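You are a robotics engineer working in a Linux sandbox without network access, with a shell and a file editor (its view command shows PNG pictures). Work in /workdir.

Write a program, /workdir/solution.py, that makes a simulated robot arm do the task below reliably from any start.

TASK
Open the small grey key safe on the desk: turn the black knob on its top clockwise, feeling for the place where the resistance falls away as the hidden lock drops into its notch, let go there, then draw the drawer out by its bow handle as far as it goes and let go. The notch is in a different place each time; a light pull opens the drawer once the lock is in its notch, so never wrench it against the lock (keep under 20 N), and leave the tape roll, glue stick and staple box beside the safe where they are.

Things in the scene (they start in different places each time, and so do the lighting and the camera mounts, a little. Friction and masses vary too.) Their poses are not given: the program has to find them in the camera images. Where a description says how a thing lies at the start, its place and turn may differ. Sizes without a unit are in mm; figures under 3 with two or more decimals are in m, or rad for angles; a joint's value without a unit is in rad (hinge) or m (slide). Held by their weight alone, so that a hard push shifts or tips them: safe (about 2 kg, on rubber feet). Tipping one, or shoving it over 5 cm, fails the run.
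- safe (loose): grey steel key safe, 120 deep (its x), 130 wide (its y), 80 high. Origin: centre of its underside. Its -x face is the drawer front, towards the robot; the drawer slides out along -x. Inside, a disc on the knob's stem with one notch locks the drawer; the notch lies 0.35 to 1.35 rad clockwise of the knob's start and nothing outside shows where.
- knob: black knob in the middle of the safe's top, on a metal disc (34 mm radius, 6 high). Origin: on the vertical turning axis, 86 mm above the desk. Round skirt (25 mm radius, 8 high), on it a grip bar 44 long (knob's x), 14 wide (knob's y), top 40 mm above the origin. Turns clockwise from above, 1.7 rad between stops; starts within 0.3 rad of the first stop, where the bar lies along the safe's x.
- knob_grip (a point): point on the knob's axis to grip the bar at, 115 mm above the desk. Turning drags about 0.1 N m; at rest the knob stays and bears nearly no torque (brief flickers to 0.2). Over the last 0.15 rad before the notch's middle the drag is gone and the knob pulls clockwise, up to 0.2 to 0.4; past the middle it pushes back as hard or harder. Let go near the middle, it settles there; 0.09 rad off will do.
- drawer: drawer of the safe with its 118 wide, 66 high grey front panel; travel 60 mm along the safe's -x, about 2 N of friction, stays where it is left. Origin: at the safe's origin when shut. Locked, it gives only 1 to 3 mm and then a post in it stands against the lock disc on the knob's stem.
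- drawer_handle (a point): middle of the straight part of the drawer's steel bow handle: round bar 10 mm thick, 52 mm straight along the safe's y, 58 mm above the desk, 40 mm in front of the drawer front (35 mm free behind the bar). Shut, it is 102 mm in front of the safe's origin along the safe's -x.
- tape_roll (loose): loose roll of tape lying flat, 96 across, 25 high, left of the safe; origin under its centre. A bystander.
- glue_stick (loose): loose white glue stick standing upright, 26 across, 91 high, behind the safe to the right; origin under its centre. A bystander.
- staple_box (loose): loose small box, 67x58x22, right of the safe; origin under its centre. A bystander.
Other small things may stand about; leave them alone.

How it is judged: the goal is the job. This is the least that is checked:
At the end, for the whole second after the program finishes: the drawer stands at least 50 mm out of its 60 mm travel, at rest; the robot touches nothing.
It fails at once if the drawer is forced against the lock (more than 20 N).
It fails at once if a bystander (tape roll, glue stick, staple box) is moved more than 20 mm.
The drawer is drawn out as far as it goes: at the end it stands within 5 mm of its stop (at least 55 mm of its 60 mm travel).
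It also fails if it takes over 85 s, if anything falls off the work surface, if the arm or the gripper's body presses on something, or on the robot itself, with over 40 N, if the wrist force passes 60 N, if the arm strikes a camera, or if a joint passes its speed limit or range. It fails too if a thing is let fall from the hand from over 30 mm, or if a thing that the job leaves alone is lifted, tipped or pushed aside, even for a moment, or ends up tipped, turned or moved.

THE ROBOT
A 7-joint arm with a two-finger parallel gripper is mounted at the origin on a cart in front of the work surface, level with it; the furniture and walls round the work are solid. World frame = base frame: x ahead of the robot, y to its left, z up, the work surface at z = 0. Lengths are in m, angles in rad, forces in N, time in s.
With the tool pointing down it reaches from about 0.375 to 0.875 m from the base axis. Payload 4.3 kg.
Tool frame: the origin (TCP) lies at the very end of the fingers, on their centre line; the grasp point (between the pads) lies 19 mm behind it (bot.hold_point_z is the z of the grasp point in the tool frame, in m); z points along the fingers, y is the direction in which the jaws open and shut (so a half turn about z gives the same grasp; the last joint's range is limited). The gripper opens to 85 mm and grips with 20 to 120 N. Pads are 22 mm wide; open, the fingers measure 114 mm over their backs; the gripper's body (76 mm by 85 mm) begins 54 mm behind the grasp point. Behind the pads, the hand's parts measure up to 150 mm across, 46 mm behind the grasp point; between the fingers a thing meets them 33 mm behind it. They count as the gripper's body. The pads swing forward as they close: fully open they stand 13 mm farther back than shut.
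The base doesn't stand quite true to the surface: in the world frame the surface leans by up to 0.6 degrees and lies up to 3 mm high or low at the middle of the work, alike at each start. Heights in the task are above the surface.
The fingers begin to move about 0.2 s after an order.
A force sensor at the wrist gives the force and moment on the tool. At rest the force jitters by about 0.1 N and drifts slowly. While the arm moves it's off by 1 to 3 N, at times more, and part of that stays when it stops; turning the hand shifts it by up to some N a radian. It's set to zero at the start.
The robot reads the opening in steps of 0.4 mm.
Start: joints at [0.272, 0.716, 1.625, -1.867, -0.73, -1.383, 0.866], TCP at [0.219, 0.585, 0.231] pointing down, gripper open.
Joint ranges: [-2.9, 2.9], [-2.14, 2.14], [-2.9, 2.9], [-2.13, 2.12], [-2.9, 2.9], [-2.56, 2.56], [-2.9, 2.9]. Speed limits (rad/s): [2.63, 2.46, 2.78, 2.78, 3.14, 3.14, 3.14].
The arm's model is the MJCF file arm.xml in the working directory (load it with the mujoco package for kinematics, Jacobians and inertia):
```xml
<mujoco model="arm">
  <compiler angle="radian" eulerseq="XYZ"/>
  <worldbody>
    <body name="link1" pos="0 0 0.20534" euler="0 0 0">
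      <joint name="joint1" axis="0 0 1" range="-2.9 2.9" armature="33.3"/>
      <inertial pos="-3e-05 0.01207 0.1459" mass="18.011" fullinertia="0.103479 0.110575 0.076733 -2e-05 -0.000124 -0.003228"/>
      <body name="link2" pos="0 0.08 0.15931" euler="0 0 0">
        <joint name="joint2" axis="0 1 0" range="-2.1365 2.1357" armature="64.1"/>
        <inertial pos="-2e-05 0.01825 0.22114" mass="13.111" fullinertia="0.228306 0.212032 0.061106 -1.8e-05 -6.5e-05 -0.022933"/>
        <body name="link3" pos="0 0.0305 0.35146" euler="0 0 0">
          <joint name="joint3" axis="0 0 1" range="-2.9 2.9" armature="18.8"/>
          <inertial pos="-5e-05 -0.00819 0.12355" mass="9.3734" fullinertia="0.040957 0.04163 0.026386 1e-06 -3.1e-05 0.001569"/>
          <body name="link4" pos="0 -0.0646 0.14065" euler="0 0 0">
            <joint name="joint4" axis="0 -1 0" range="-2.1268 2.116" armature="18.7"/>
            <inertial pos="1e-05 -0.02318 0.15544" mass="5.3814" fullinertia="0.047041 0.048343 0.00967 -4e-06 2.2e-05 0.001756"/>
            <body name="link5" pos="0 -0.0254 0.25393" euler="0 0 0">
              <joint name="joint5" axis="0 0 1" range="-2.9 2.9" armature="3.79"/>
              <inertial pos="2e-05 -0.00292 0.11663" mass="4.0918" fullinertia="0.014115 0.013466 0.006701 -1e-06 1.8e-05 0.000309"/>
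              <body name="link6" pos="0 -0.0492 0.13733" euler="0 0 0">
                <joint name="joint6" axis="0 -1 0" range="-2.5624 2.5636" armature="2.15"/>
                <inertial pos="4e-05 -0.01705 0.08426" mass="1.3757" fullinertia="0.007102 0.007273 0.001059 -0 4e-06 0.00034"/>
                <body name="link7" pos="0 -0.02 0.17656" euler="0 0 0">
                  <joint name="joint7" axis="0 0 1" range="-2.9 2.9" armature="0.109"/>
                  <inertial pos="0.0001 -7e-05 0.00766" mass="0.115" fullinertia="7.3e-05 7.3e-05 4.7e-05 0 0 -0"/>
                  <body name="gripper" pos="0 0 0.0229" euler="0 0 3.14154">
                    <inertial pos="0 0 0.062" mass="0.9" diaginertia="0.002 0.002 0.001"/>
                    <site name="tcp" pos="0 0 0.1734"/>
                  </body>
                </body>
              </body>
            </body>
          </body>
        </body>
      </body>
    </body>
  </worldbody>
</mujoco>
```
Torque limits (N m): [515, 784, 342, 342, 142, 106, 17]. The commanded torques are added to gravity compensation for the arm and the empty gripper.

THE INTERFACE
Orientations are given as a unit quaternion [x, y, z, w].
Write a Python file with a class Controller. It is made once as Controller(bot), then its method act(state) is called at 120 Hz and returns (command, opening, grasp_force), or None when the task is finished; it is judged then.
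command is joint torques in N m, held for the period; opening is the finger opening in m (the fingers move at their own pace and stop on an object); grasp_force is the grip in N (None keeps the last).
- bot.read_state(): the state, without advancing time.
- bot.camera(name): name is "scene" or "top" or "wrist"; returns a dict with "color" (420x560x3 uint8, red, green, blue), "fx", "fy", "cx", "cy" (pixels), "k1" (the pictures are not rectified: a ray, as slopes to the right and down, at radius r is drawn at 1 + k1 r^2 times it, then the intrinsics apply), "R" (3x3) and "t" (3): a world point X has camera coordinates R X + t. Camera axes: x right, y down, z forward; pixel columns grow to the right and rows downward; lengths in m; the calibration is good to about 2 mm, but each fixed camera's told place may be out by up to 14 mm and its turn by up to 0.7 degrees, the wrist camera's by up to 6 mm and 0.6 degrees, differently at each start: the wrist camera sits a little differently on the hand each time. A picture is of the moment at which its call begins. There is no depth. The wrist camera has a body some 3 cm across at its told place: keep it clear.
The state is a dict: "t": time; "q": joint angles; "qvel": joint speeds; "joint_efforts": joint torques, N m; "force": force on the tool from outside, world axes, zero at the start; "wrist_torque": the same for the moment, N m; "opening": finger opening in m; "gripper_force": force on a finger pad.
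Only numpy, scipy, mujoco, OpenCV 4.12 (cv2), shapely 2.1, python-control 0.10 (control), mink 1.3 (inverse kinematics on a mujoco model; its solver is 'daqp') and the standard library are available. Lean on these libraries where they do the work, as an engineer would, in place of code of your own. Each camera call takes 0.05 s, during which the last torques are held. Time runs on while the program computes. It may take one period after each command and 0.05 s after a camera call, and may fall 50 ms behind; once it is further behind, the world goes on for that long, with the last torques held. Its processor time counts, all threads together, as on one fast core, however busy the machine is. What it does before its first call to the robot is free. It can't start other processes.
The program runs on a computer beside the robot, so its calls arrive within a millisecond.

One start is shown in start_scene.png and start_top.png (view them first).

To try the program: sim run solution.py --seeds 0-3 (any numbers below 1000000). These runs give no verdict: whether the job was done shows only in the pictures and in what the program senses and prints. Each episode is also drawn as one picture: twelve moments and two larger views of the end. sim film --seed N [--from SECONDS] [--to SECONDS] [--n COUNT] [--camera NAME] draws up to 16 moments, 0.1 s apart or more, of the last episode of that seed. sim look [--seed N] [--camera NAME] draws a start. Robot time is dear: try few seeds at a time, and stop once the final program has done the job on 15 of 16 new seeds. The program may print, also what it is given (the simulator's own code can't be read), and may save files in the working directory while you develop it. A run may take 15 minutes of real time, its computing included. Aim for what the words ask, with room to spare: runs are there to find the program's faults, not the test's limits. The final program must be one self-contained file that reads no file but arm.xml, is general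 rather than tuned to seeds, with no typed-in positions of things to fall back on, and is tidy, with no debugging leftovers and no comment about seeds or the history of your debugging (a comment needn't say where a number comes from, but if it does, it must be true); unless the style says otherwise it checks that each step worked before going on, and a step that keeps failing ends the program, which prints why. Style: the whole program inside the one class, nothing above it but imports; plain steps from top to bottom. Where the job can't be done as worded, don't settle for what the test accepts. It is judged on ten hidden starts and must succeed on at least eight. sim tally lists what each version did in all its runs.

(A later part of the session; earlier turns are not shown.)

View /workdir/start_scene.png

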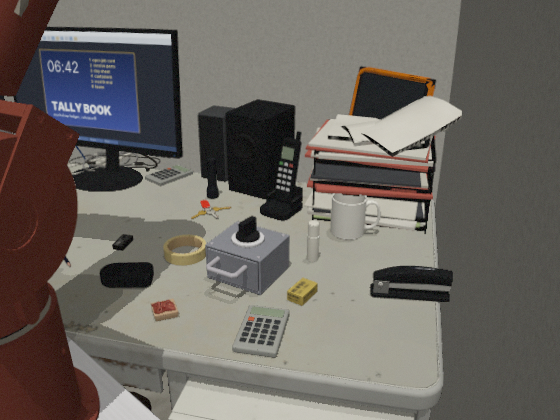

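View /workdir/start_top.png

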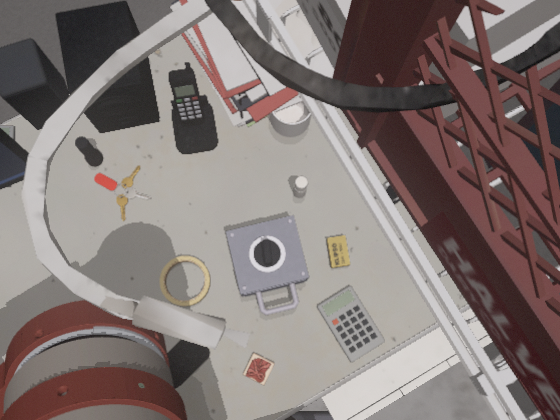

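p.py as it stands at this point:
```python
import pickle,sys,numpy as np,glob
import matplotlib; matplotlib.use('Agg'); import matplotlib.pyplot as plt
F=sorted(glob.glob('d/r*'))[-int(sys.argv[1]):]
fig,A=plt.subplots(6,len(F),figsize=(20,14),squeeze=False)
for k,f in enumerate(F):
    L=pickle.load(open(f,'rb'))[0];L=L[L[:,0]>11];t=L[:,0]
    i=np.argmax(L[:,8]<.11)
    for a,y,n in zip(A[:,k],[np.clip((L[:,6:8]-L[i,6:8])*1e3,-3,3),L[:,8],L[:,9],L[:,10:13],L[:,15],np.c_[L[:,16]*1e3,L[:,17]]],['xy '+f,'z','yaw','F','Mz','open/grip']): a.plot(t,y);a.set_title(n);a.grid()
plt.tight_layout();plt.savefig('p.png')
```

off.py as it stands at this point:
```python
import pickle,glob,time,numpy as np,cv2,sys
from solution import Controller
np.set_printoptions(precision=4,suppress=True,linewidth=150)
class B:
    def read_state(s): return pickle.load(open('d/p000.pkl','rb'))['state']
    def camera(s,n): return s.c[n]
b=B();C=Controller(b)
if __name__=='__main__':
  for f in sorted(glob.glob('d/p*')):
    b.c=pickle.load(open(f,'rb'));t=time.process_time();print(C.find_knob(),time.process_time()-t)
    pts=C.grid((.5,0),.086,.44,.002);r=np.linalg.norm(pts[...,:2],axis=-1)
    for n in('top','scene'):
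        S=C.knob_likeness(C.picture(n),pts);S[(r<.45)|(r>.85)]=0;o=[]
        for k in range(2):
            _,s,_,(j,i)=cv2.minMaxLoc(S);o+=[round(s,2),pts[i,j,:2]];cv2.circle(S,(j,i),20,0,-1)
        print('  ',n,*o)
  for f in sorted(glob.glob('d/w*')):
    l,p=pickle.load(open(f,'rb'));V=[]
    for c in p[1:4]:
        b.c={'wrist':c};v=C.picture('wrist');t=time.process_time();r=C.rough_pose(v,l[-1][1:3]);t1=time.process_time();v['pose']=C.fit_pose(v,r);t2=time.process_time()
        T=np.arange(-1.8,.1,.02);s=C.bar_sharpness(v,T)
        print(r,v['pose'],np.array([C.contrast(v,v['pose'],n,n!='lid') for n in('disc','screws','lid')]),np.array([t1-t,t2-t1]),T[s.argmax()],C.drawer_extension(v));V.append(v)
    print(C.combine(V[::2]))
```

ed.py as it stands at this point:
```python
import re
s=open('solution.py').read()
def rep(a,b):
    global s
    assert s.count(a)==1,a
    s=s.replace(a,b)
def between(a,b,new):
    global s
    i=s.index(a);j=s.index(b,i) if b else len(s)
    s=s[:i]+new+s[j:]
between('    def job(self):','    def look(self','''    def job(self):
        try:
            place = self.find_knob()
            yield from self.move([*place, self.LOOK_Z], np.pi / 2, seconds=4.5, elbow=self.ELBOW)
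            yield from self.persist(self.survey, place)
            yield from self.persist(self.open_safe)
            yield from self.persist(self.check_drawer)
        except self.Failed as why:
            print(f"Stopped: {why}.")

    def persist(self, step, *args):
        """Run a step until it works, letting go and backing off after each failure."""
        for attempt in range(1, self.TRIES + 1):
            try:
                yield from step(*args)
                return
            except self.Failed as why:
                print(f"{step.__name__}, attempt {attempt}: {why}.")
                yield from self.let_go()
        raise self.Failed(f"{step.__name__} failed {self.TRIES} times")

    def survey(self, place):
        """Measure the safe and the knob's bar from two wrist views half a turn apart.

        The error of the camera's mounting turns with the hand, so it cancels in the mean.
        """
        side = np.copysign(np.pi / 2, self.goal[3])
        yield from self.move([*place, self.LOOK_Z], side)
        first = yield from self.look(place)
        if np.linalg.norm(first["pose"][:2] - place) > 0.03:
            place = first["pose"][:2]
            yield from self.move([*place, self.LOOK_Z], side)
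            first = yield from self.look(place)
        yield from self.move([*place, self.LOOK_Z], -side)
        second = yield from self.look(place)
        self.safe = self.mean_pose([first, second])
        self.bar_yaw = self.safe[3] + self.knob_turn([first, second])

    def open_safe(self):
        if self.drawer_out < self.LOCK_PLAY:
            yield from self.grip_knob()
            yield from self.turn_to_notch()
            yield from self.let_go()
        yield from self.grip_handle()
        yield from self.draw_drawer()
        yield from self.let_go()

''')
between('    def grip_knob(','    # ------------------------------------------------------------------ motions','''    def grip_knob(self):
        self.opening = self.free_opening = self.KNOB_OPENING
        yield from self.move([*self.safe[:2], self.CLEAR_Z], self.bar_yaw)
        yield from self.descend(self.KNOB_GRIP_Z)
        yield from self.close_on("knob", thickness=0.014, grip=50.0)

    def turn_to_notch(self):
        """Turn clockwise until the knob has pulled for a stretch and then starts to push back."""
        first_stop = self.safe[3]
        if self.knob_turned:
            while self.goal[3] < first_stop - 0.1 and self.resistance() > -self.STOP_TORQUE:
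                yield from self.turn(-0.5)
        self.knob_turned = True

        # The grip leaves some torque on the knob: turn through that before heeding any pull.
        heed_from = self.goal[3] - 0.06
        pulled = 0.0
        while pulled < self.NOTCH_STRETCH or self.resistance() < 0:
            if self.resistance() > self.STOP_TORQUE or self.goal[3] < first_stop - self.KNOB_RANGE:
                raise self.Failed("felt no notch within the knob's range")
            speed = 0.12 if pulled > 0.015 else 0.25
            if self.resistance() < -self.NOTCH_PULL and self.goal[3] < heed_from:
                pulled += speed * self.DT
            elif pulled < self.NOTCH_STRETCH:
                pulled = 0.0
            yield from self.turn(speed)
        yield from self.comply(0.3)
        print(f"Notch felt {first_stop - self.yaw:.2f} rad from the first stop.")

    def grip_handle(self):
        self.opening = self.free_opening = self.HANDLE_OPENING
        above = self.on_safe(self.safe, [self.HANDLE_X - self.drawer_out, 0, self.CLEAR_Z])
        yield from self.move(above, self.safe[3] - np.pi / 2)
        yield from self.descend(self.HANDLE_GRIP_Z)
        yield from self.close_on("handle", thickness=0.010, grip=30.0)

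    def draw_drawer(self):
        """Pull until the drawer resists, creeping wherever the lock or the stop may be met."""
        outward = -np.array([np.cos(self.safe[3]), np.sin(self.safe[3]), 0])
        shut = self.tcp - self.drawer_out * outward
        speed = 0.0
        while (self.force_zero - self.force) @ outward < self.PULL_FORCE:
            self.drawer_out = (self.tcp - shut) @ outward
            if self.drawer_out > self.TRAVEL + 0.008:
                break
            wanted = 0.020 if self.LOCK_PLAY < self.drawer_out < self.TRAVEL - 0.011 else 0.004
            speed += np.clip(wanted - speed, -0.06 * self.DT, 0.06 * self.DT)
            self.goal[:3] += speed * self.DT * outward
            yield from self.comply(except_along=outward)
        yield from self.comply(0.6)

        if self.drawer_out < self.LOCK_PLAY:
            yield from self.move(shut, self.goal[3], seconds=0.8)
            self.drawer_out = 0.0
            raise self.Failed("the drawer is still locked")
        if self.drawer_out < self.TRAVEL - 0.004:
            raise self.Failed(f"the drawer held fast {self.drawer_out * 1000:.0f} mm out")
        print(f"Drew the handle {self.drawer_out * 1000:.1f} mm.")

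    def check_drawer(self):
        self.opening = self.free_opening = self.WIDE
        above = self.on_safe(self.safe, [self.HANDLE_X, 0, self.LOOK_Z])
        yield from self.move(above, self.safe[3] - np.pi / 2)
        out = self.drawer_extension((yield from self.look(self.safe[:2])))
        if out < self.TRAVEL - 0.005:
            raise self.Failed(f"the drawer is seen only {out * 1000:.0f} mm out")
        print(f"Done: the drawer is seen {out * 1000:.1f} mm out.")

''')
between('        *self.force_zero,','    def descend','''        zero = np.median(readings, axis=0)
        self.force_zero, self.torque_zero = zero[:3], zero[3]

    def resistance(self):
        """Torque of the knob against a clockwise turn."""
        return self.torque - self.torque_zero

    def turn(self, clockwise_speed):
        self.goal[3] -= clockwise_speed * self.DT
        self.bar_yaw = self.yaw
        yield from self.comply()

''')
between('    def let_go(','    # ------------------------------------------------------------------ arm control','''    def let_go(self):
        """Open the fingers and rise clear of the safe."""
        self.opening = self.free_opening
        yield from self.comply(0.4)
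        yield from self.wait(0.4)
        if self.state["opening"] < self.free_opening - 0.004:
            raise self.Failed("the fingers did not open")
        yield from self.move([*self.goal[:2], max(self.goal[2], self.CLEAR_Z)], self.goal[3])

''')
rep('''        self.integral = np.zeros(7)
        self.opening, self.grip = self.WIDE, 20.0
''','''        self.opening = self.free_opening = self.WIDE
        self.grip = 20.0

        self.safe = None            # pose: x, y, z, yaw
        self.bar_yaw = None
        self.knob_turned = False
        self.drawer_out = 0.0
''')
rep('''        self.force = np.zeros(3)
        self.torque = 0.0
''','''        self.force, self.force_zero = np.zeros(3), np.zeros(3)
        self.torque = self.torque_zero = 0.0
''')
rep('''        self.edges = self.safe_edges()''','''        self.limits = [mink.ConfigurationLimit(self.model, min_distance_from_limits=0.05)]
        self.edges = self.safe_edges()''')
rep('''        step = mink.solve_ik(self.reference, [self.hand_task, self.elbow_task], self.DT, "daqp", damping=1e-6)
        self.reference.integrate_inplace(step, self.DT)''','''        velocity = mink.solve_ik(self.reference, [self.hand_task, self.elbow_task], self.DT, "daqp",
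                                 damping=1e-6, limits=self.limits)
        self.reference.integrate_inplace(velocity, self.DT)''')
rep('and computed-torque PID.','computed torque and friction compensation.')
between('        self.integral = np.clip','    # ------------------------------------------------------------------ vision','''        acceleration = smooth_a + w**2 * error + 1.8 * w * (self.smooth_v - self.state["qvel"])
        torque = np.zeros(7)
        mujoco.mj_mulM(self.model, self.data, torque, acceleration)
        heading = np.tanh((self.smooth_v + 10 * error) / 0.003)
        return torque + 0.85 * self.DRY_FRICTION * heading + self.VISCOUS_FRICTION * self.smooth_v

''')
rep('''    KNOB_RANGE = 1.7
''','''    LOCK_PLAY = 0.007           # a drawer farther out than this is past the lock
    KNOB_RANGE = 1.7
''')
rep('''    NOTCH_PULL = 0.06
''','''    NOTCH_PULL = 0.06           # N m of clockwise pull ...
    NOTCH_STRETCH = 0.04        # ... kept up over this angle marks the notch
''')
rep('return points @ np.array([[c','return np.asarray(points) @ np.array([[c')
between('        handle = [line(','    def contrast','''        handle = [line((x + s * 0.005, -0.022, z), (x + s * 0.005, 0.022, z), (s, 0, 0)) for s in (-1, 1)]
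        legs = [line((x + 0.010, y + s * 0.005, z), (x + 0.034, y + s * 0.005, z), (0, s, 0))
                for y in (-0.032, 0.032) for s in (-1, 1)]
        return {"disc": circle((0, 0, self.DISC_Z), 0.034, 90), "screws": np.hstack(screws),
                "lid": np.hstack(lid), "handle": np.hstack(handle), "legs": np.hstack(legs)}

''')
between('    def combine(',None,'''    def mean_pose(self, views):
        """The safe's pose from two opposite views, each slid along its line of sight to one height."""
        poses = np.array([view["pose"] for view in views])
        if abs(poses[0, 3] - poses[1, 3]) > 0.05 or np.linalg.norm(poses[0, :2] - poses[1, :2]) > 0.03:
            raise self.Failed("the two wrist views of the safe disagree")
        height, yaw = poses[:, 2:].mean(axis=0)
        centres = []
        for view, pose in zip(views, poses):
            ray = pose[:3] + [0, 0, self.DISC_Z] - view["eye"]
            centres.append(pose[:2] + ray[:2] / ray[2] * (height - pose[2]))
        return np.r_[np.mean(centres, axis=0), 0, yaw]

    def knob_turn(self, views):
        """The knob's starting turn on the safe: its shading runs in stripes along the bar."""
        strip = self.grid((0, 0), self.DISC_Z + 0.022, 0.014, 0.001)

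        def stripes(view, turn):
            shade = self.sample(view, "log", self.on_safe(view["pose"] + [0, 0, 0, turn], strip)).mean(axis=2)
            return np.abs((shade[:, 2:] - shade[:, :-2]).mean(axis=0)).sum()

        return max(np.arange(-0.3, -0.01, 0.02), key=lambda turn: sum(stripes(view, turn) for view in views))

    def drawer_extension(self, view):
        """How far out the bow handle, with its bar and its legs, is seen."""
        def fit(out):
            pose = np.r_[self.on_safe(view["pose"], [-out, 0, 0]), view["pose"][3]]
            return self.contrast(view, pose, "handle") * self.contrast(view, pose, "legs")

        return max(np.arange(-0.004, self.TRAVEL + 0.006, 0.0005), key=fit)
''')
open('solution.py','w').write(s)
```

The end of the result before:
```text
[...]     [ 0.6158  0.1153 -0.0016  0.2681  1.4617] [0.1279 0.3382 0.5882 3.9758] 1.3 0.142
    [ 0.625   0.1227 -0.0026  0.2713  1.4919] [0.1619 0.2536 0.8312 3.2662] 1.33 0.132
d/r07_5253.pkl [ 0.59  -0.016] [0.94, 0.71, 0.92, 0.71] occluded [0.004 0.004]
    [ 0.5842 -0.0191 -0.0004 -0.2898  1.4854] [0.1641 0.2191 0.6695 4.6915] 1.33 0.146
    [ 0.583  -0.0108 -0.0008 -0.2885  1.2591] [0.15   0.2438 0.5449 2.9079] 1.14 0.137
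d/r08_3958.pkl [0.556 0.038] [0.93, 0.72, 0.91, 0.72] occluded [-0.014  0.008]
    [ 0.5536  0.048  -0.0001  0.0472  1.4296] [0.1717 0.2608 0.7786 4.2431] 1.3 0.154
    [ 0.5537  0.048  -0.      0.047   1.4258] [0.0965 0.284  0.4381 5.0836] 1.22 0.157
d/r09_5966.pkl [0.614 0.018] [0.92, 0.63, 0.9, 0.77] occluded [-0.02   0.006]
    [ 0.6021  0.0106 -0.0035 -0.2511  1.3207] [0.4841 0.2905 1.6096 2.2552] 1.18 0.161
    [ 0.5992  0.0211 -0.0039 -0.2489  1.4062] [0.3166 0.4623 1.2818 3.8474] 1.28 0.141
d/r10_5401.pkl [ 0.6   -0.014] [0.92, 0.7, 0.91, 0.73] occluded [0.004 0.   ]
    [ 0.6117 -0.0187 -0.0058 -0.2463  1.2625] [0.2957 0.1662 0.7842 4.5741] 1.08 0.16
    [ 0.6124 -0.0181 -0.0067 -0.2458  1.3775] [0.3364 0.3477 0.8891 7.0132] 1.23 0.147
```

```bash
cd /workdir; python - <<'E'
exec(open('ed.py').read().split("between('    def job")[0])
rep('''                break
            wanted''','''                break           # no stop met: check_drawer will tell whether the drawer came along
            wanted''')
open('solution.py','w').write(s)
E
cat solution.py wrap.txt > dev.py; sim run dev.py --seeds 3; cat dev.py - > dev2.py <<'E'
    def turn_to_notch(s):
        if s.knob_turned:
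            yield from super().turn_to_notch(); return
        s.knob_turned=True
        for _ in range(60): yield from s.turn(.25)
E
sim run dev2.py --seeds 5; python p.py 2
```

View /workdir/p.png

```text
seed 3: ran (39.86 s, 0.23 s of it while the program computed)
  peaks (forces smoothed over 0.04 s; joint_speed as a share of its limit): {'wrist_N': 8.49, 'joint_speed': 0.74}
  printed:
    survey [0.55421671 0.04876644 0.         0.0476432 ] [array([ 0.5537,  0.0481, -0.    ,  0.047 ]), array([ 0.5548,  0.0498, -0.0011,  0.0483])]
    Notch felt 1.35 rad from the first stop.
    Drew the handle 60.1 mm.
    Done: the drawer is seen 60.5 mm out.
    last fit [5.54754307e-01 4.98164871e-02 2.85499676e-04 5.11789423e-02]
    d/r11_3958.pkl
seed 3 drawn, picture: /workdir/pics/film_12_3.png
1 run
seed 5: ran (57.59 s, 0.22 s of it while the program computed)
  peaks (forces smoothed over 0.04 s; joint_speed as a share of its limit): {'wrist_N': 8.23, 'joint_speed': 0.74}
  printed:
    survey [ 0.59925507 -0.00672308  0.         -0.16851893] [array([ 0.6009, -0.0032, -0.0045, -0.1682]), array([ 0.5977, -0.0101, -0.0053, -0.1688])]
    open_safe, attempt 1: the drawer is still locked.
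    Notch felt 1.22 rad from the first stop.
    Drew the handle 59.9 mm.
    Done: the drawer is seen 61.0 mm out.
    last fit [ 0.59758372 -0.0102228  -0.00592641 -0.16940946]
    d/r12_4952.pkl
seed 5 drawn, picture: /workdir/pics/film_13_5.png
1 run
```

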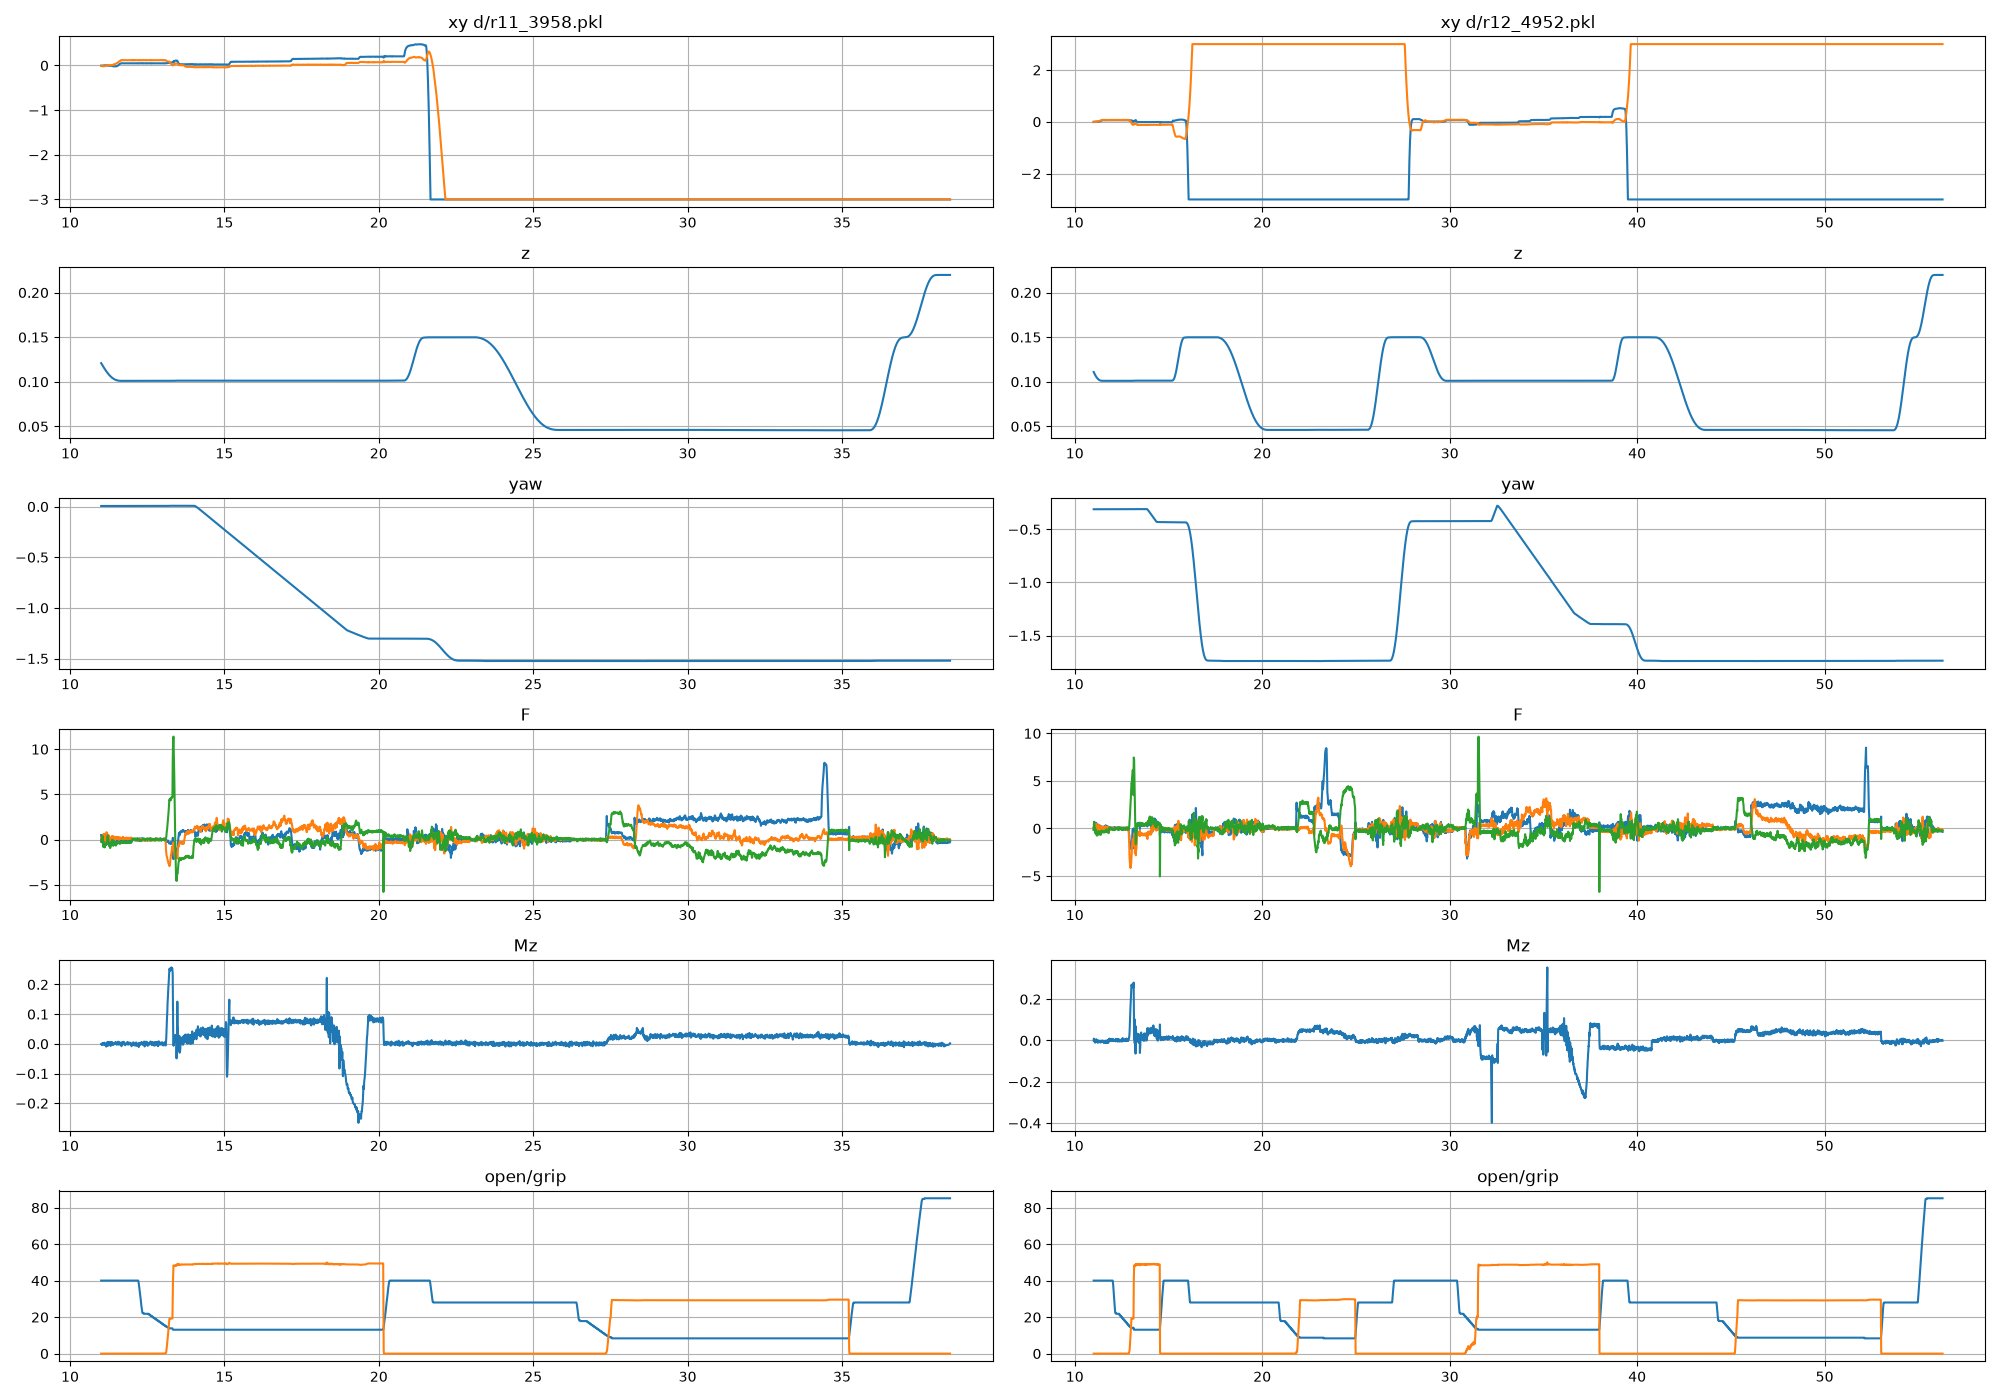

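```bash
cd /workdir; cat > t7.py <<'E'
from off import *
for x,y,yaw in [(.5,0,0),(.52,0,0),(.5,.14,.3),(.66,.15,.35),(.66,-.05,-.35),(.5,-.05,-.35)]:
    C=Controller(b);Q=[];E=[]
    def run(g):
        for _ in g:
            C.servo();Q.append(C.reference.q);E.append(np.abs(C.hand_task.compute_error(C.reference)).max())
    run(C.move([x,y,.22],1.57,4.5,-.95));run(C.move([x,y,.22],-2.47));run(C.move([x,y,.1],yaw));run(C.move([x,y,.1],yaw-1.7))
    for o in(.102,.165): run(C.move(C.on_safe([x,y,0,yaw],[-o,0,.046]),yaw-1.57))
    Q=np.array(Q);print(x,y,abs(Q).max(0),abs(np.diff(Q,axis=0)).max(0)*120,max(E),Q[-1,2])
E
python t7.py; cat solution.py; awk 'length>120' solution.py
```

```text
0.5 0 [0.6929 1.0594 1.6243 2.0611 1.2453 1.3822 2.0538] [0.3224 0.4541 1.0746 0.4111 0.6184 0.3986 2.4345] 2.570287496481842e-05 -0.9499999999933995
0.52 0 [0.6715 1.0745 1.6243 2.0161 1.2214 1.3822 2.0512] [0.3124 0.4651 1.0746 0.4179 0.632  0.3948 2.4165] 2.638251050278772e-05 -0.9499999999947835
0.5 0.14 [0.9318 1.074  1.6243 2.0141 1.2222 1.3822 2.2616] [0.4289 0.4046 1.0746 0.4175 0.6211 0.3507 2.4431] 2.5468192484954432e-05 -0.949999999994396
0.66 0.15 [0.7522 1.2208 1.6243 1.8941 1.0885 1.3903 2.3138] [0.3563 0.4969 1.0746 0.5299 0.7226 0.3159 2.3858] 3.0369478821724593e-05 -0.9500000000003546
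0.66 -0.05 [0.5891 1.2043 1.6243 1.9801 1.0938 1.3822 2.0408] [0.2261 0.5643 1.0746 0.6044 0.717  0.3839 2.3858] 3.0246487842946817e-05 -0.9500000000028945
0.5 -0.05 [0.6942 1.0643 1.6243 2.0602 1.233  1.3822 2.1533] [0.2762 0.4809 1.0746 0.3974 0.6273 0.4152 2.4055] 2.5757237841825235e-05 -0.9499999999977667
import cv2
import mink
import mujoco
import numpy as np
from scipy.optimize import minimize


class Controller:
    """Opens the key safe: find it, turn its knob into the notch by feel, draw the drawer out.

    The steps are generators; each `yield` lets one control period pass. They steer `self.goal`
    (x, y, z and yaw of the downward-pointing hand, and the elbow joint), which `servo` follows.
    """

    class Failed(Exception):
        """A step did not work."""

    DT = 1 / 120
    TRIES = 3

    # Arm
    BANDWIDTH = 25.0
    DRY_FRICTION = np.array([24, 29, 14, 21, 6.4, 5.5, 0.62])
    VISCOUS_FRICTION = np.array([20, 25, 10, 20, 7, 3.6, 0.28])
    ELBOW = -0.95               # joint 3: with the elbow out to the left the hand reaches in farthest

    # Safe
    LID_Z = 0.080
    DISC_Z = 0.086
    HANDLE_X = -0.102
    HANDLE_Z = 0.058
    TRAVEL = 0.060
    LOCK_PLAY = 0.007           # a drawer farther out than this is past the lock
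    KNOB_RANGE = 1.7

    # Heights of the fingertips
    LOOK_Z = 0.22
    CLEAR_Z = 0.15
    KNOB_GRIP_Z = 0.101
    HANDLE_GRIP_Z = 0.046       # shallow, so that the finger links stay above the lid

    # Finger openings
    WIDE = 0.085
    KNOB_OPENING = 0.040
    HANDLE_OPENING = 0.028

    # Feel
    BUMP_FORCE = 8.0
    PULL_FORCE = 7.0
    NOTCH_PULL = 0.06           # N m of clockwise pull ...
    NOTCH_STRETCH = 0.04        # ... kept up over this angle marks the notch
    STOP_TORQUE = 0.7

    def __init__(self, bot):
        self.bot = bot
        self.model = mujoco.MjModel.from_xml_path("arm.xml")
        self.data = mujoco.MjData(self.model)
        self.reference = mink.Configuration(self.model)
        self.hand_task = mink.FrameTask("tcp", "site", position_cost=1, orientation_cost=1)
        self.elbow_task = mink.PostureTask(self.model, cost=[0, 0, 0.3, 0, 0, 0, 0])
        self.limits = [mink.ConfigurationLimit(self.model, min_distance_from_limits=0.05)]
        self.edges = self.safe_edges()

        self.force, self.force_zero = np.zeros(3), np.zeros(3)
        self.torque = self.torque_zero = 0.0
        self.sense(bot.read_state())
        self.reference.update(self.state["q"])
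        self.goal = np.r_[self.tcp, self.yaw, self.state["q"][2]]
        self.smooth_q = self.reference.q
        self.smooth_v = np.zeros(7)
        self.opening = self.free_opening = self.WIDE
        self.grip = 20.0

        self.survey_yaw = np.pi / 2
        self.safe = None            # pose: x, y, z, yaw
        self.bar_yaw = None
        self.knob_turned = False
        self.drawer_out = 0.0
        self.steps = self.job()

    def act(self, state):
        self.sense(state)
        try:
            next(self.steps)
        except StopIteration:
            return None
        return self.servo(), self.opening, self.grip

    # ------------------------------------------------------------------ the job

    def job(self):
        try:
            place = self.find_knob()
            yield from self.move([*place, self.LOOK_Z], self.survey_yaw, seconds=4.5, elbow=self.ELBOW)
            yield from self.persist(self.survey, place)
            yield from self.persist(self.open_safe)
            yield from self.persist(self.check_drawer)
        except self.Failed as why:
            print(f"Stopped: {why}.")

    def persist(self, step, *args):
        """Run a step until it works, letting go and backing off after each failure."""
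        for attempt in range(1, self.TRIES + 1):
            try:
                yield from step(*args)
                return
            except self.Failed as why:
                print(f"{step.__name__}, attempt {attempt}: {why}.")
                yield from self.let_go()
        raise self.Failed(f"{step.__name__} failed {self.TRIES} times")

    def survey(self, place):
        """Measure the safe and the knob's bar from two wrist views half a turn apart.

        The error of the camera's mounting turns with the hand, so it cancels in the mean.
        """
        yaw = self.survey_yaw
        self.survey_yaw -= 0.45     # a further attempt looks from other sides
        yield from self.move([*place, self.LOOK_Z], yaw)
        first = yield from self.look(place)
        if np.linalg.norm(first["pose"][:2] - place) > 0.03:
            place = first["pose"][:2]
            yield from self.move([*place, self.LOOK_Z], yaw)
            first = yield from self.look(place)
        yield from self.move([*place, self.LOOK_Z], yaw - np.pi)
        second = yield from self.look(place)
        self.safe = self.mean_pose([first, second])
        self.bar_yaw = self.safe[3] + self.knob_turn([first, second])

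    def open_safe(self):
        if self.drawer_out < self.LOCK_PLAY:
            yield from self.grip_knob()
            yield from self.turn_to_notch()
            yield from self.let_go()
        yield from self.grip_handle()
        yield from self.draw_drawer()
        yield from self.let_go()

    def look(self, place):
        """Take a wrist picture at rest and fit the safe in it."""
        yield from self.wait(0.3)
        view = self.picture("wrist")
        yield
        disc = self.find_disc(view, place)
        fits = []
        for z in (-0.008, -0.003, 0.002, 0.007):
            yield
            fits.append(self.fit_pose(view, self.at_height(view, disc, z)))
        view["pose"] = max(fits, key=lambda pose: self.pose_score(view, pose))
        if self.pose_score(view, view["pose"]) < 0.8:
            raise self.Failed("the safe's outline does not fit the wrist picture")
        yield
        return view

    def grip_knob(self):
        self.opening = self.free_opening = self.KNOB_OPENING
        yield from self.move([*self.safe[:2], self.CLEAR_Z], self.bar_yaw)
        yield from self.descend(self.KNOB_GRIP_Z)
        yield from self.close_on("knob", thickness=0.014, grip=50.0)

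    def turn_to_notch(self):
        """Turn clockwise until the knob has pulled for a stretch and then starts to push back."""
        first_stop = self.safe[3]
        if self.knob_turned:
            while self.goal[3] < first_stop - 0.1 and self.resistance() > -self.STOP_TORQUE:
                yield from self.turn(-0.5)
        self.knob_turned = True

        # The grip leaves some torque on the knob: turn through that before heeding any pull.
        heed_from = self.goal[3] - 0.06
        pulled = 0.0
        while pulled < self.NOTCH_STRETCH or self.resistance() < 0:
            if self.resistance() > self.STOP_TORQUE or self.goal[3] < first_stop - self.KNOB_RANGE:
                raise self.Failed("felt no notch within the knob's range")
            speed = 0.12 if pulled > 0.015 else 0.25
            if self.resistance() < -self.NOTCH_PULL and self.goal[3] < heed_from:
                pulled += speed * self.DT
            elif pulled < self.NOTCH_STRETCH:
                pulled = 0.0
            yield from self.turn(speed)
        yield from self.comply(0.3)
        print(f"Notch felt {first_stop - self.yaw:.2f} rad from the first stop.")

    def grip_handle(self):
        self.opening = self.free_opening = self.HANDLE_OPENING
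        above = self.on_safe(self.safe, [self.HANDLE_X - self.drawer_out, 0, self.CLEAR_Z])
        yield from self.move(above, self.safe[3] - np.pi / 2)
        yield from self.descend(self.HANDLE_GRIP_Z)
        yield from self.close_on("handle", thickness=0.010, grip=30.0)

    def draw_drawer(self):
        """Pull until the drawer resists, creeping wherever the lock or the stop may be met."""
        outward = -np.array([np.cos(self.safe[3]), np.sin(self.safe[3]), 0])
        shut = self.tcp - self.drawer_out * outward
        speed = 0.0
        while (self.force_zero - self.force) @ outward < self.PULL_FORCE:
            self.drawer_out = (self.tcp - shut) @ outward
            if self.drawer_out > self.TRAVEL + 0.008:
                break           # no stop met: check_drawer will tell whether the drawer came along
            wanted = 0.020 if self.LOCK_PLAY < self.drawer_out < self.TRAVEL - 0.011 else 0.004
            speed += np.clip(wanted - speed, -0.06 * self.DT, 0.06 * self.DT)
            self.goal[:3] += speed * self.DT * outward
            yield from self.comply(except_along=outward)
        yield from self.comply(0.6)

        if self.drawer_out < self.LOCK_PLAY:
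            yield from self.move(shut, self.goal[3], seconds=0.8)
            self.drawer_out = 0.0
            raise self.Failed("the drawer is still locked")
        if self.drawer_out < self.TRAVEL - 0.004:
            raise self.Failed(f"the drawer held fast {self.drawer_out * 1000:.0f} mm out")
        print(f"Drew the handle {self.drawer_out * 1000:.1f} mm.")

    def check_drawer(self):
        self.opening = self.free_opening = self.WIDE
        above = self.on_safe(self.safe, [self.HANDLE_X, 0, self.LOOK_Z])
        yield from self.move(above, self.safe[3] - np.pi / 2)
        out = self.drawer_extension((yield from self.look(self.safe[:2])))
        if out < self.TRAVEL - 0.005:
            raise self.Failed(f"the drawer is seen only {out * 1000:.0f} mm out")
        print(f"Done: the drawer is seen {out * 1000:.1f} mm out.")

    # ------------------------------------------------------------------ motions

    def wait(self, seconds):
        for _ in range(round(seconds / self.DT)):
            yield

    def move(self, position, yaw, seconds=None, elbow=None, guarded=False):
        """Minimum-jerk straight move; a guarded one fails on touching anything."""
        start = self.goal.copy()
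        change = np.r_[position, yaw, start[4] if elbow is None else elbow] - start
        if seconds is None:
            seconds = 0.3 + max(np.linalg.norm(change[:3]) / 0.12, abs(change[3]) / 1.4)
        for s in np.linspace(0, 1, round(seconds / self.DT)):
            self.goal = start + change * s**3 * (10 - 15 * s + 6 * s**2)
            if guarded and np.linalg.norm(self.force - self.force_zero) > self.BUMP_FORCE:
                raise self.Failed(f"the hand bumped into something at z = {self.tcp[2]:.3f}")
            yield

    def tare(self):
        yield from self.wait(0.15)
        readings = []
        for _ in range(24):
            readings.append([*self.force, self.torque])
            yield
        zero = np.median(readings, axis=0)
        self.force_zero, self.torque_zero = zero[:3], zero[3]

    def resistance(self):
        """Torque of the knob against a clockwise turn."""
        return self.torque - self.torque_zero

    def turn(self, clockwise_speed):
        self.goal[3] -= clockwise_speed * self.DT
        self.bar_yaw = self.yaw
        yield from self.comply()

    def descend(self, z):
        yield from self.tare()
        seconds = 0.3 + (self.goal[2] - z) / 0.04
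        yield from self.move([*self.goal[:2], z], self.goal[3], seconds, guarded=True)

    def comply(self, seconds=DT, except_along=np.zeros(3)):
        """Give way to forces on the hand, so that the safe is not shoved."""
        for _ in range(round(seconds / self.DT)):
            force = self.force - self.force_zero
            force -= (force @ except_along) * except_along
            size = np.linalg.norm(force)
            if size > 1.5:
                self.goal[:3] += force / size * min(0.0005 * (size - 1.5), 0.005) * self.DT
            yield

    def close_on(self, name, thickness, grip):
        """Close the fingers at a creep, centring on the thing, then check that it is held."""
        yield from self.tare()
        self.grip = 20.0
        self.opening = thickness + 0.008
        yield from self.comply(0.3)
        while self.opening > thickness - 0.004:
            self.opening -= 0.012 * self.DT
            yield from self.comply()
        self.opening, self.grip = 0.0, grip
        yield from self.comply(0.7)
        if abs(self.state["opening"] - thickness) > 0.004 or self.state["gripper_force"] < 5:
            raise self.Failed(f"no grip on the {name}: the fingers are {self.state['opening'] * 1000:.0f} mm apart")

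    def let_go(self):
        """Open the fingers and rise clear of the safe."""
        self.opening = self.free_opening
        yield from self.comply(0.4)
        yield from self.wait(0.4)
        if self.state["opening"] < self.free_opening - 0.004:
            raise self.Failed("the fingers did not open")
        yield from self.move([*self.goal[:2], max(self.goal[2], self.CLEAR_Z)], self.goal[3])

    # ------------------------------------------------------------------ arm control

    def sense(self, state):
        self.state = state
        self.data.qpos[:] = state["q"]
        mujoco.mj_forward(self.model, self.data)
        axes = self.data.site("tcp").xmat.reshape(3, 3)
        self.tcp = self.data.site("tcp").xpos.copy()
        self.yaw = np.arctan2(axes[1, 0], axes[0, 0])
        self.force += 0.3 * (state["force"] - self.force)
        self.torque += 0.2 * (state["wrist_torque"][2] - self.torque)

    def servo(self):
        """Inverse kinematics to the goal, a smoothing filter, computed torque and friction compensation."""
        turn = mink.SO3.from_z_radians(self.goal[3]) @ mink.SO3.from_x_radians(np.pi)
        self.hand_task.set_target(mink.SE3.from_rotation_and_translation(turn, self.goal[:3]))
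        self.elbow_task.set_target(np.full(7, self.goal[4]))
        velocity = mink.solve_ik(self.reference, [self.hand_task, self.elbow_task], self.DT, "daqp",
                                 damping=1e-6, limits=self.limits)
        self.reference.integrate_inplace(velocity, self.DT)

        smooth_a = 40**2 * (self.reference.q - self.smooth_q) - 1.6 * 40 * self.smooth_v
        self.smooth_v += smooth_a * self.DT
        error = self.smooth_q - self.state["q"]
        self.smooth_q = self.smooth_q + self.smooth_v * self.DT

        w = self.BANDWIDTH
        acceleration = smooth_a + w**2 * error + 1.8 * w * (self.smooth_v - self.state["qvel"])
        torque = np.zeros(7)
        mujoco.mj_mulM(self.model, self.data, torque, acceleration)
        heading = np.tanh((self.smooth_v + 10 * error) / 0.003)
        return torque + 0.85 * self.DRY_FRICTION * heading + self.VISCOUS_FRICTION * self.smooth_v

    # ------------------------------------------------------------------ vision

    def picture(self, name):
        """A camera view, with log brightness added: its steps are alike in light and in shade."""
        view = dict(self.bot.camera(name))
        view["log"] = np.log(view["color"].astype(np.float32) + 10)
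        view["eye"] = -view["R"].T @ view["t"]
        return view

    @staticmethod
    def sample(view, key, points):
        """Image values at a 2-D array of world points."""
        local = points @ view["R"].T + view["t"]
        slopes = local[..., :2] / local[..., 2:]
        slopes *= 1 + view["k1"] * (slopes**2).sum(-1, keepdims=True)
        pixels = (slopes * [view["fx"], view["fy"]] + [view["cx"], view["cy"]]).astype(np.float32)
        return cv2.remap(view[key], pixels, None, cv2.INTER_LINEAR)

    @staticmethod
    def grid(centre, z, half, step):
        """A level square of world points; rows go with x, columns with y."""
        n = round(half / step)
        x, y = np.mgrid[-n:n + 1, -n:n + 1] * step
        return np.stack([x + centre[0], y + centre[1], np.full(x.shape, z)], axis=-1)

    @staticmethod
    def on_safe(pose, points):
        """World place of points given in the frame of a safe at pose (x, y, z, yaw)."""
        c, s = np.cos(pose[3]), np.sin(pose[3])
        return np.asarray(points) @ np.array([[c, s, 0], [-s, c, 0], [0, 0, 1]]) + pose[:3]

    def knob_likeness(self, view, points):
        """How much each point of a 2 mm grid looks like a black knob on a bright disc on grey."""
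        patch = self.grid((0, 0), 0, 0.044, 0.002)[..., :2]
        radius = np.linalg.norm(patch, axis=-1)
        template = np.select([radius < 0.025, radius < 0.034], [0.0, 1.0], 0.8).astype(np.float32)
        ray = points.mean(axis=(0, 1)) - view["eye"]
        for height, width in ((0.008, 0.025), (0.016, 0.015), (0.024, 0.015), (0.032, 0.015)):
            template[np.linalg.norm(patch + ray[:2] / ray[2] * height, axis=-1) < width] = 0.0
        image = self.sample(view, "log", points).min(axis=2)
        return np.pad(cv2.matchTemplate(image, template, cv2.TM_CCOEFF_NORMED), len(patch) // 2)

    def find_knob(self):
        """Rough place of the knob within reach, from the top camera or, if hidden there, the scene camera."""
        points = self.grid((0.5, 0), self.DISC_Z, 0.44, 0.002)
        reach = np.linalg.norm(points[..., :2], axis=-1)
        in_reach = ((reach > 0.45) & (reach < 0.85)).astype(np.uint8)
        sightings = []
        for name, preference in (("top", 0.05), ("scene", 0.0)):
            _, likeness, _, (column, row) = cv2.minMaxLoc(self.knob_likeness(self.picture(name), points), in_reach)
            sightings.append((likeness + preference, *points[row, column, :2]))
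        likeness, x, y = max(sightings)
        if likeness < 0.7:
            raise self.Failed("the fixed cameras do not see the safe")
        return np.array([x, y])

    @staticmethod
    def straddle(points, normals, gap=0.0009):
        """Pairs of points just inside and just outside an outline."""
        return np.stack([points - gap * np.asarray(normals), points + gap * np.asarray(normals)])

    def safe_edges(self):
        """The outlines seen from above, in the safe's frame."""
        def circle(centre, radius, count):
            angles = np.linspace(0, 2 * np.pi, count, endpoint=False)
            normals = np.c_[np.cos(angles), np.sin(angles), np.zeros(count)]
            return self.straddle(np.add(centre, radius * normals), normals)

        def line(start, end, normal):
            return self.straddle(np.linspace(start, end, 30), normal)

        z = self.LID_Z
        screws = [circle((x, y, z + 0.001), 0.0035, 12) for x in (-0.05, 0.05) for y in (-0.055, 0.055)]
        lid = [line((s * 0.06, -0.063, z), (s * 0.06, 0.063, z), (s, 0, 0)) for s in (-1, 1)]
        lid += [line((-0.058, s * 0.065, z), (0.058, s * 0.065, z), (0, s, 0)) for s in (-1, 1)]
        return {"disc": circle((0, 0, self.DISC_Z), 0.034, 90), "screws": np.hstack(screws), "lid": np.hstack(lid)}

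    def contrast(self, view, pose, name, bright_inside=False):
        """How well an outline lies on edges in the picture, up to 1."""
        inside, outside = self.sample(view, "log", self.on_safe(pose, self.edges[name]))
        step = (inside - outside).mean(axis=1) if bright_inside else np.abs(inside - outside).mean(axis=1)
        return np.mean(step / (np.abs(step) + 0.15))

    def pose_score(self, view, pose):
        return (self.contrast(view, pose, "disc", True) + self.contrast(view, pose, "screws", True)
                + self.contrast(view, pose, "lid"))

    def at_height(self, view, pose, z):
        """The pose at another height that leaves the disc at the same spot in the picture."""
        ray = pose[:3] + [0, 0, self.DISC_Z] - view["eye"]
        return np.r_[pose[:3] + ray / ray[2] * (z - pose[2]), pose[3]]

    def find_disc(self, view, place):
        """Of the most knob-like spots near a place, the one that best shows the disc's rim."""
        points = self.grid(place, self.DISC_Z, 0.11, 0.002)
        likeness = self.knob_likeness(view, points)
        poses = []
        for _ in range(3):
            column, row = cv2.minMaxLoc(likeness)[3]
            cv2.circle(likeness, (column, row), 10, -1, cv2.FILLED)
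            poses += [np.r_[spot, 0] for spot in self.grid(points[row, column], 0, 0.006, 0.0012).reshape(-1, 3)]
        return max(poses, key=lambda pose: self.contrast(view, pose, "disc", True))

    def fit_pose(self, view, start):
        """Scan the yaws at which the drawer faces the robot, then refine the whole pose."""
        yaws = np.arctan2(start[1], start[0]) + np.arange(-0.9, 0.9, 0.015)
        pose = max((np.r_[start[:3], yaw] for yaw in yaws), key=lambda p: self.pose_score(view, p))
        simplex = pose + np.vstack([np.zeros(4), np.diag([0.0015, 0.0015, 0.004, 0.02])])
        return minimize(lambda p: -self.pose_score(view, p), pose, method="Nelder-Mead",
                        options={"initial_simplex": simplex, "xatol": 1e-4, "fatol": 1e-3}).x

    def mean_pose(self, views):
        """The safe's pose from two opposite views, each slid along its line of sight to one height."""
        poses = np.array([view["pose"] for view in views])
        if abs(poses[0, 3] - poses[1, 3]) > 0.025 or np.linalg.norm(poses[0, :2] - poses[1, :2]) > 0.03:
            raise self.Failed("the two wrist views of the safe disagree")
        pose = np.mean([self.at_height(view, view["pose"], poses[:, 2].mean()) for view in views], axis=0)
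        pose[2] = 0.0               # the desk's height is known better than the camera's
        return pose

    def knob_turn(self, views):
        """The knob's starting turn on the safe: its shading runs in stripes along the bar."""
        strip = self.grid((0, 0), self.DISC_Z + 0.022, 0.014, 0.001)

        def stripes(view, turn):
            shade = self.sample(view, "log", self.on_safe(view["pose"] + [0, 0, 0, turn], strip)).mean(axis=2)
            return np.abs((shade[:, 2:] - shade[:, :-2]).mean(axis=0)).sum()

        return max(np.arange(-0.3, -0.01, 0.02), key=lambda turn: sum(stripes(view, turn) for view in views))

    def drawer_extension(self, view):
        """How far out the bow handle is seen: its round bars are brightest along their middles."""
        def ridge(start, end, across):
            points = np.linspace(start, end, 20) + np.outer([-0.0037, 0, 0.0037], across)[:, None]
            one, middle, other = self.sample(view, "log", self.on_safe(view["pose"], points)).mean(axis=2)
            return np.clip(middle - np.maximum(one, other), 0, 0.05).mean()

        def fit(out):
            x, z = self.HANDLE_X - out, self.HANDLE_Z
            legs = [ridge((x + 0.008, y, z), (x + 0.036, y, z), (0, 1, 0)) for y in (-0.032, 0.032)]
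            return ridge((x, -0.024, z), (x, 0.024, z), (1, 0, 0)) * sum(legs)

        outs = np.arange(-0.004, self.TRAVEL + 0.006, 0.0005)
        fits = np.array([fit(out) for out in outs])
        best = (fits >= 0.5 * fits.max()) & (abs(outs - outs[fits.argmax()]) < 0.003)
        return outs[best].mean()
```

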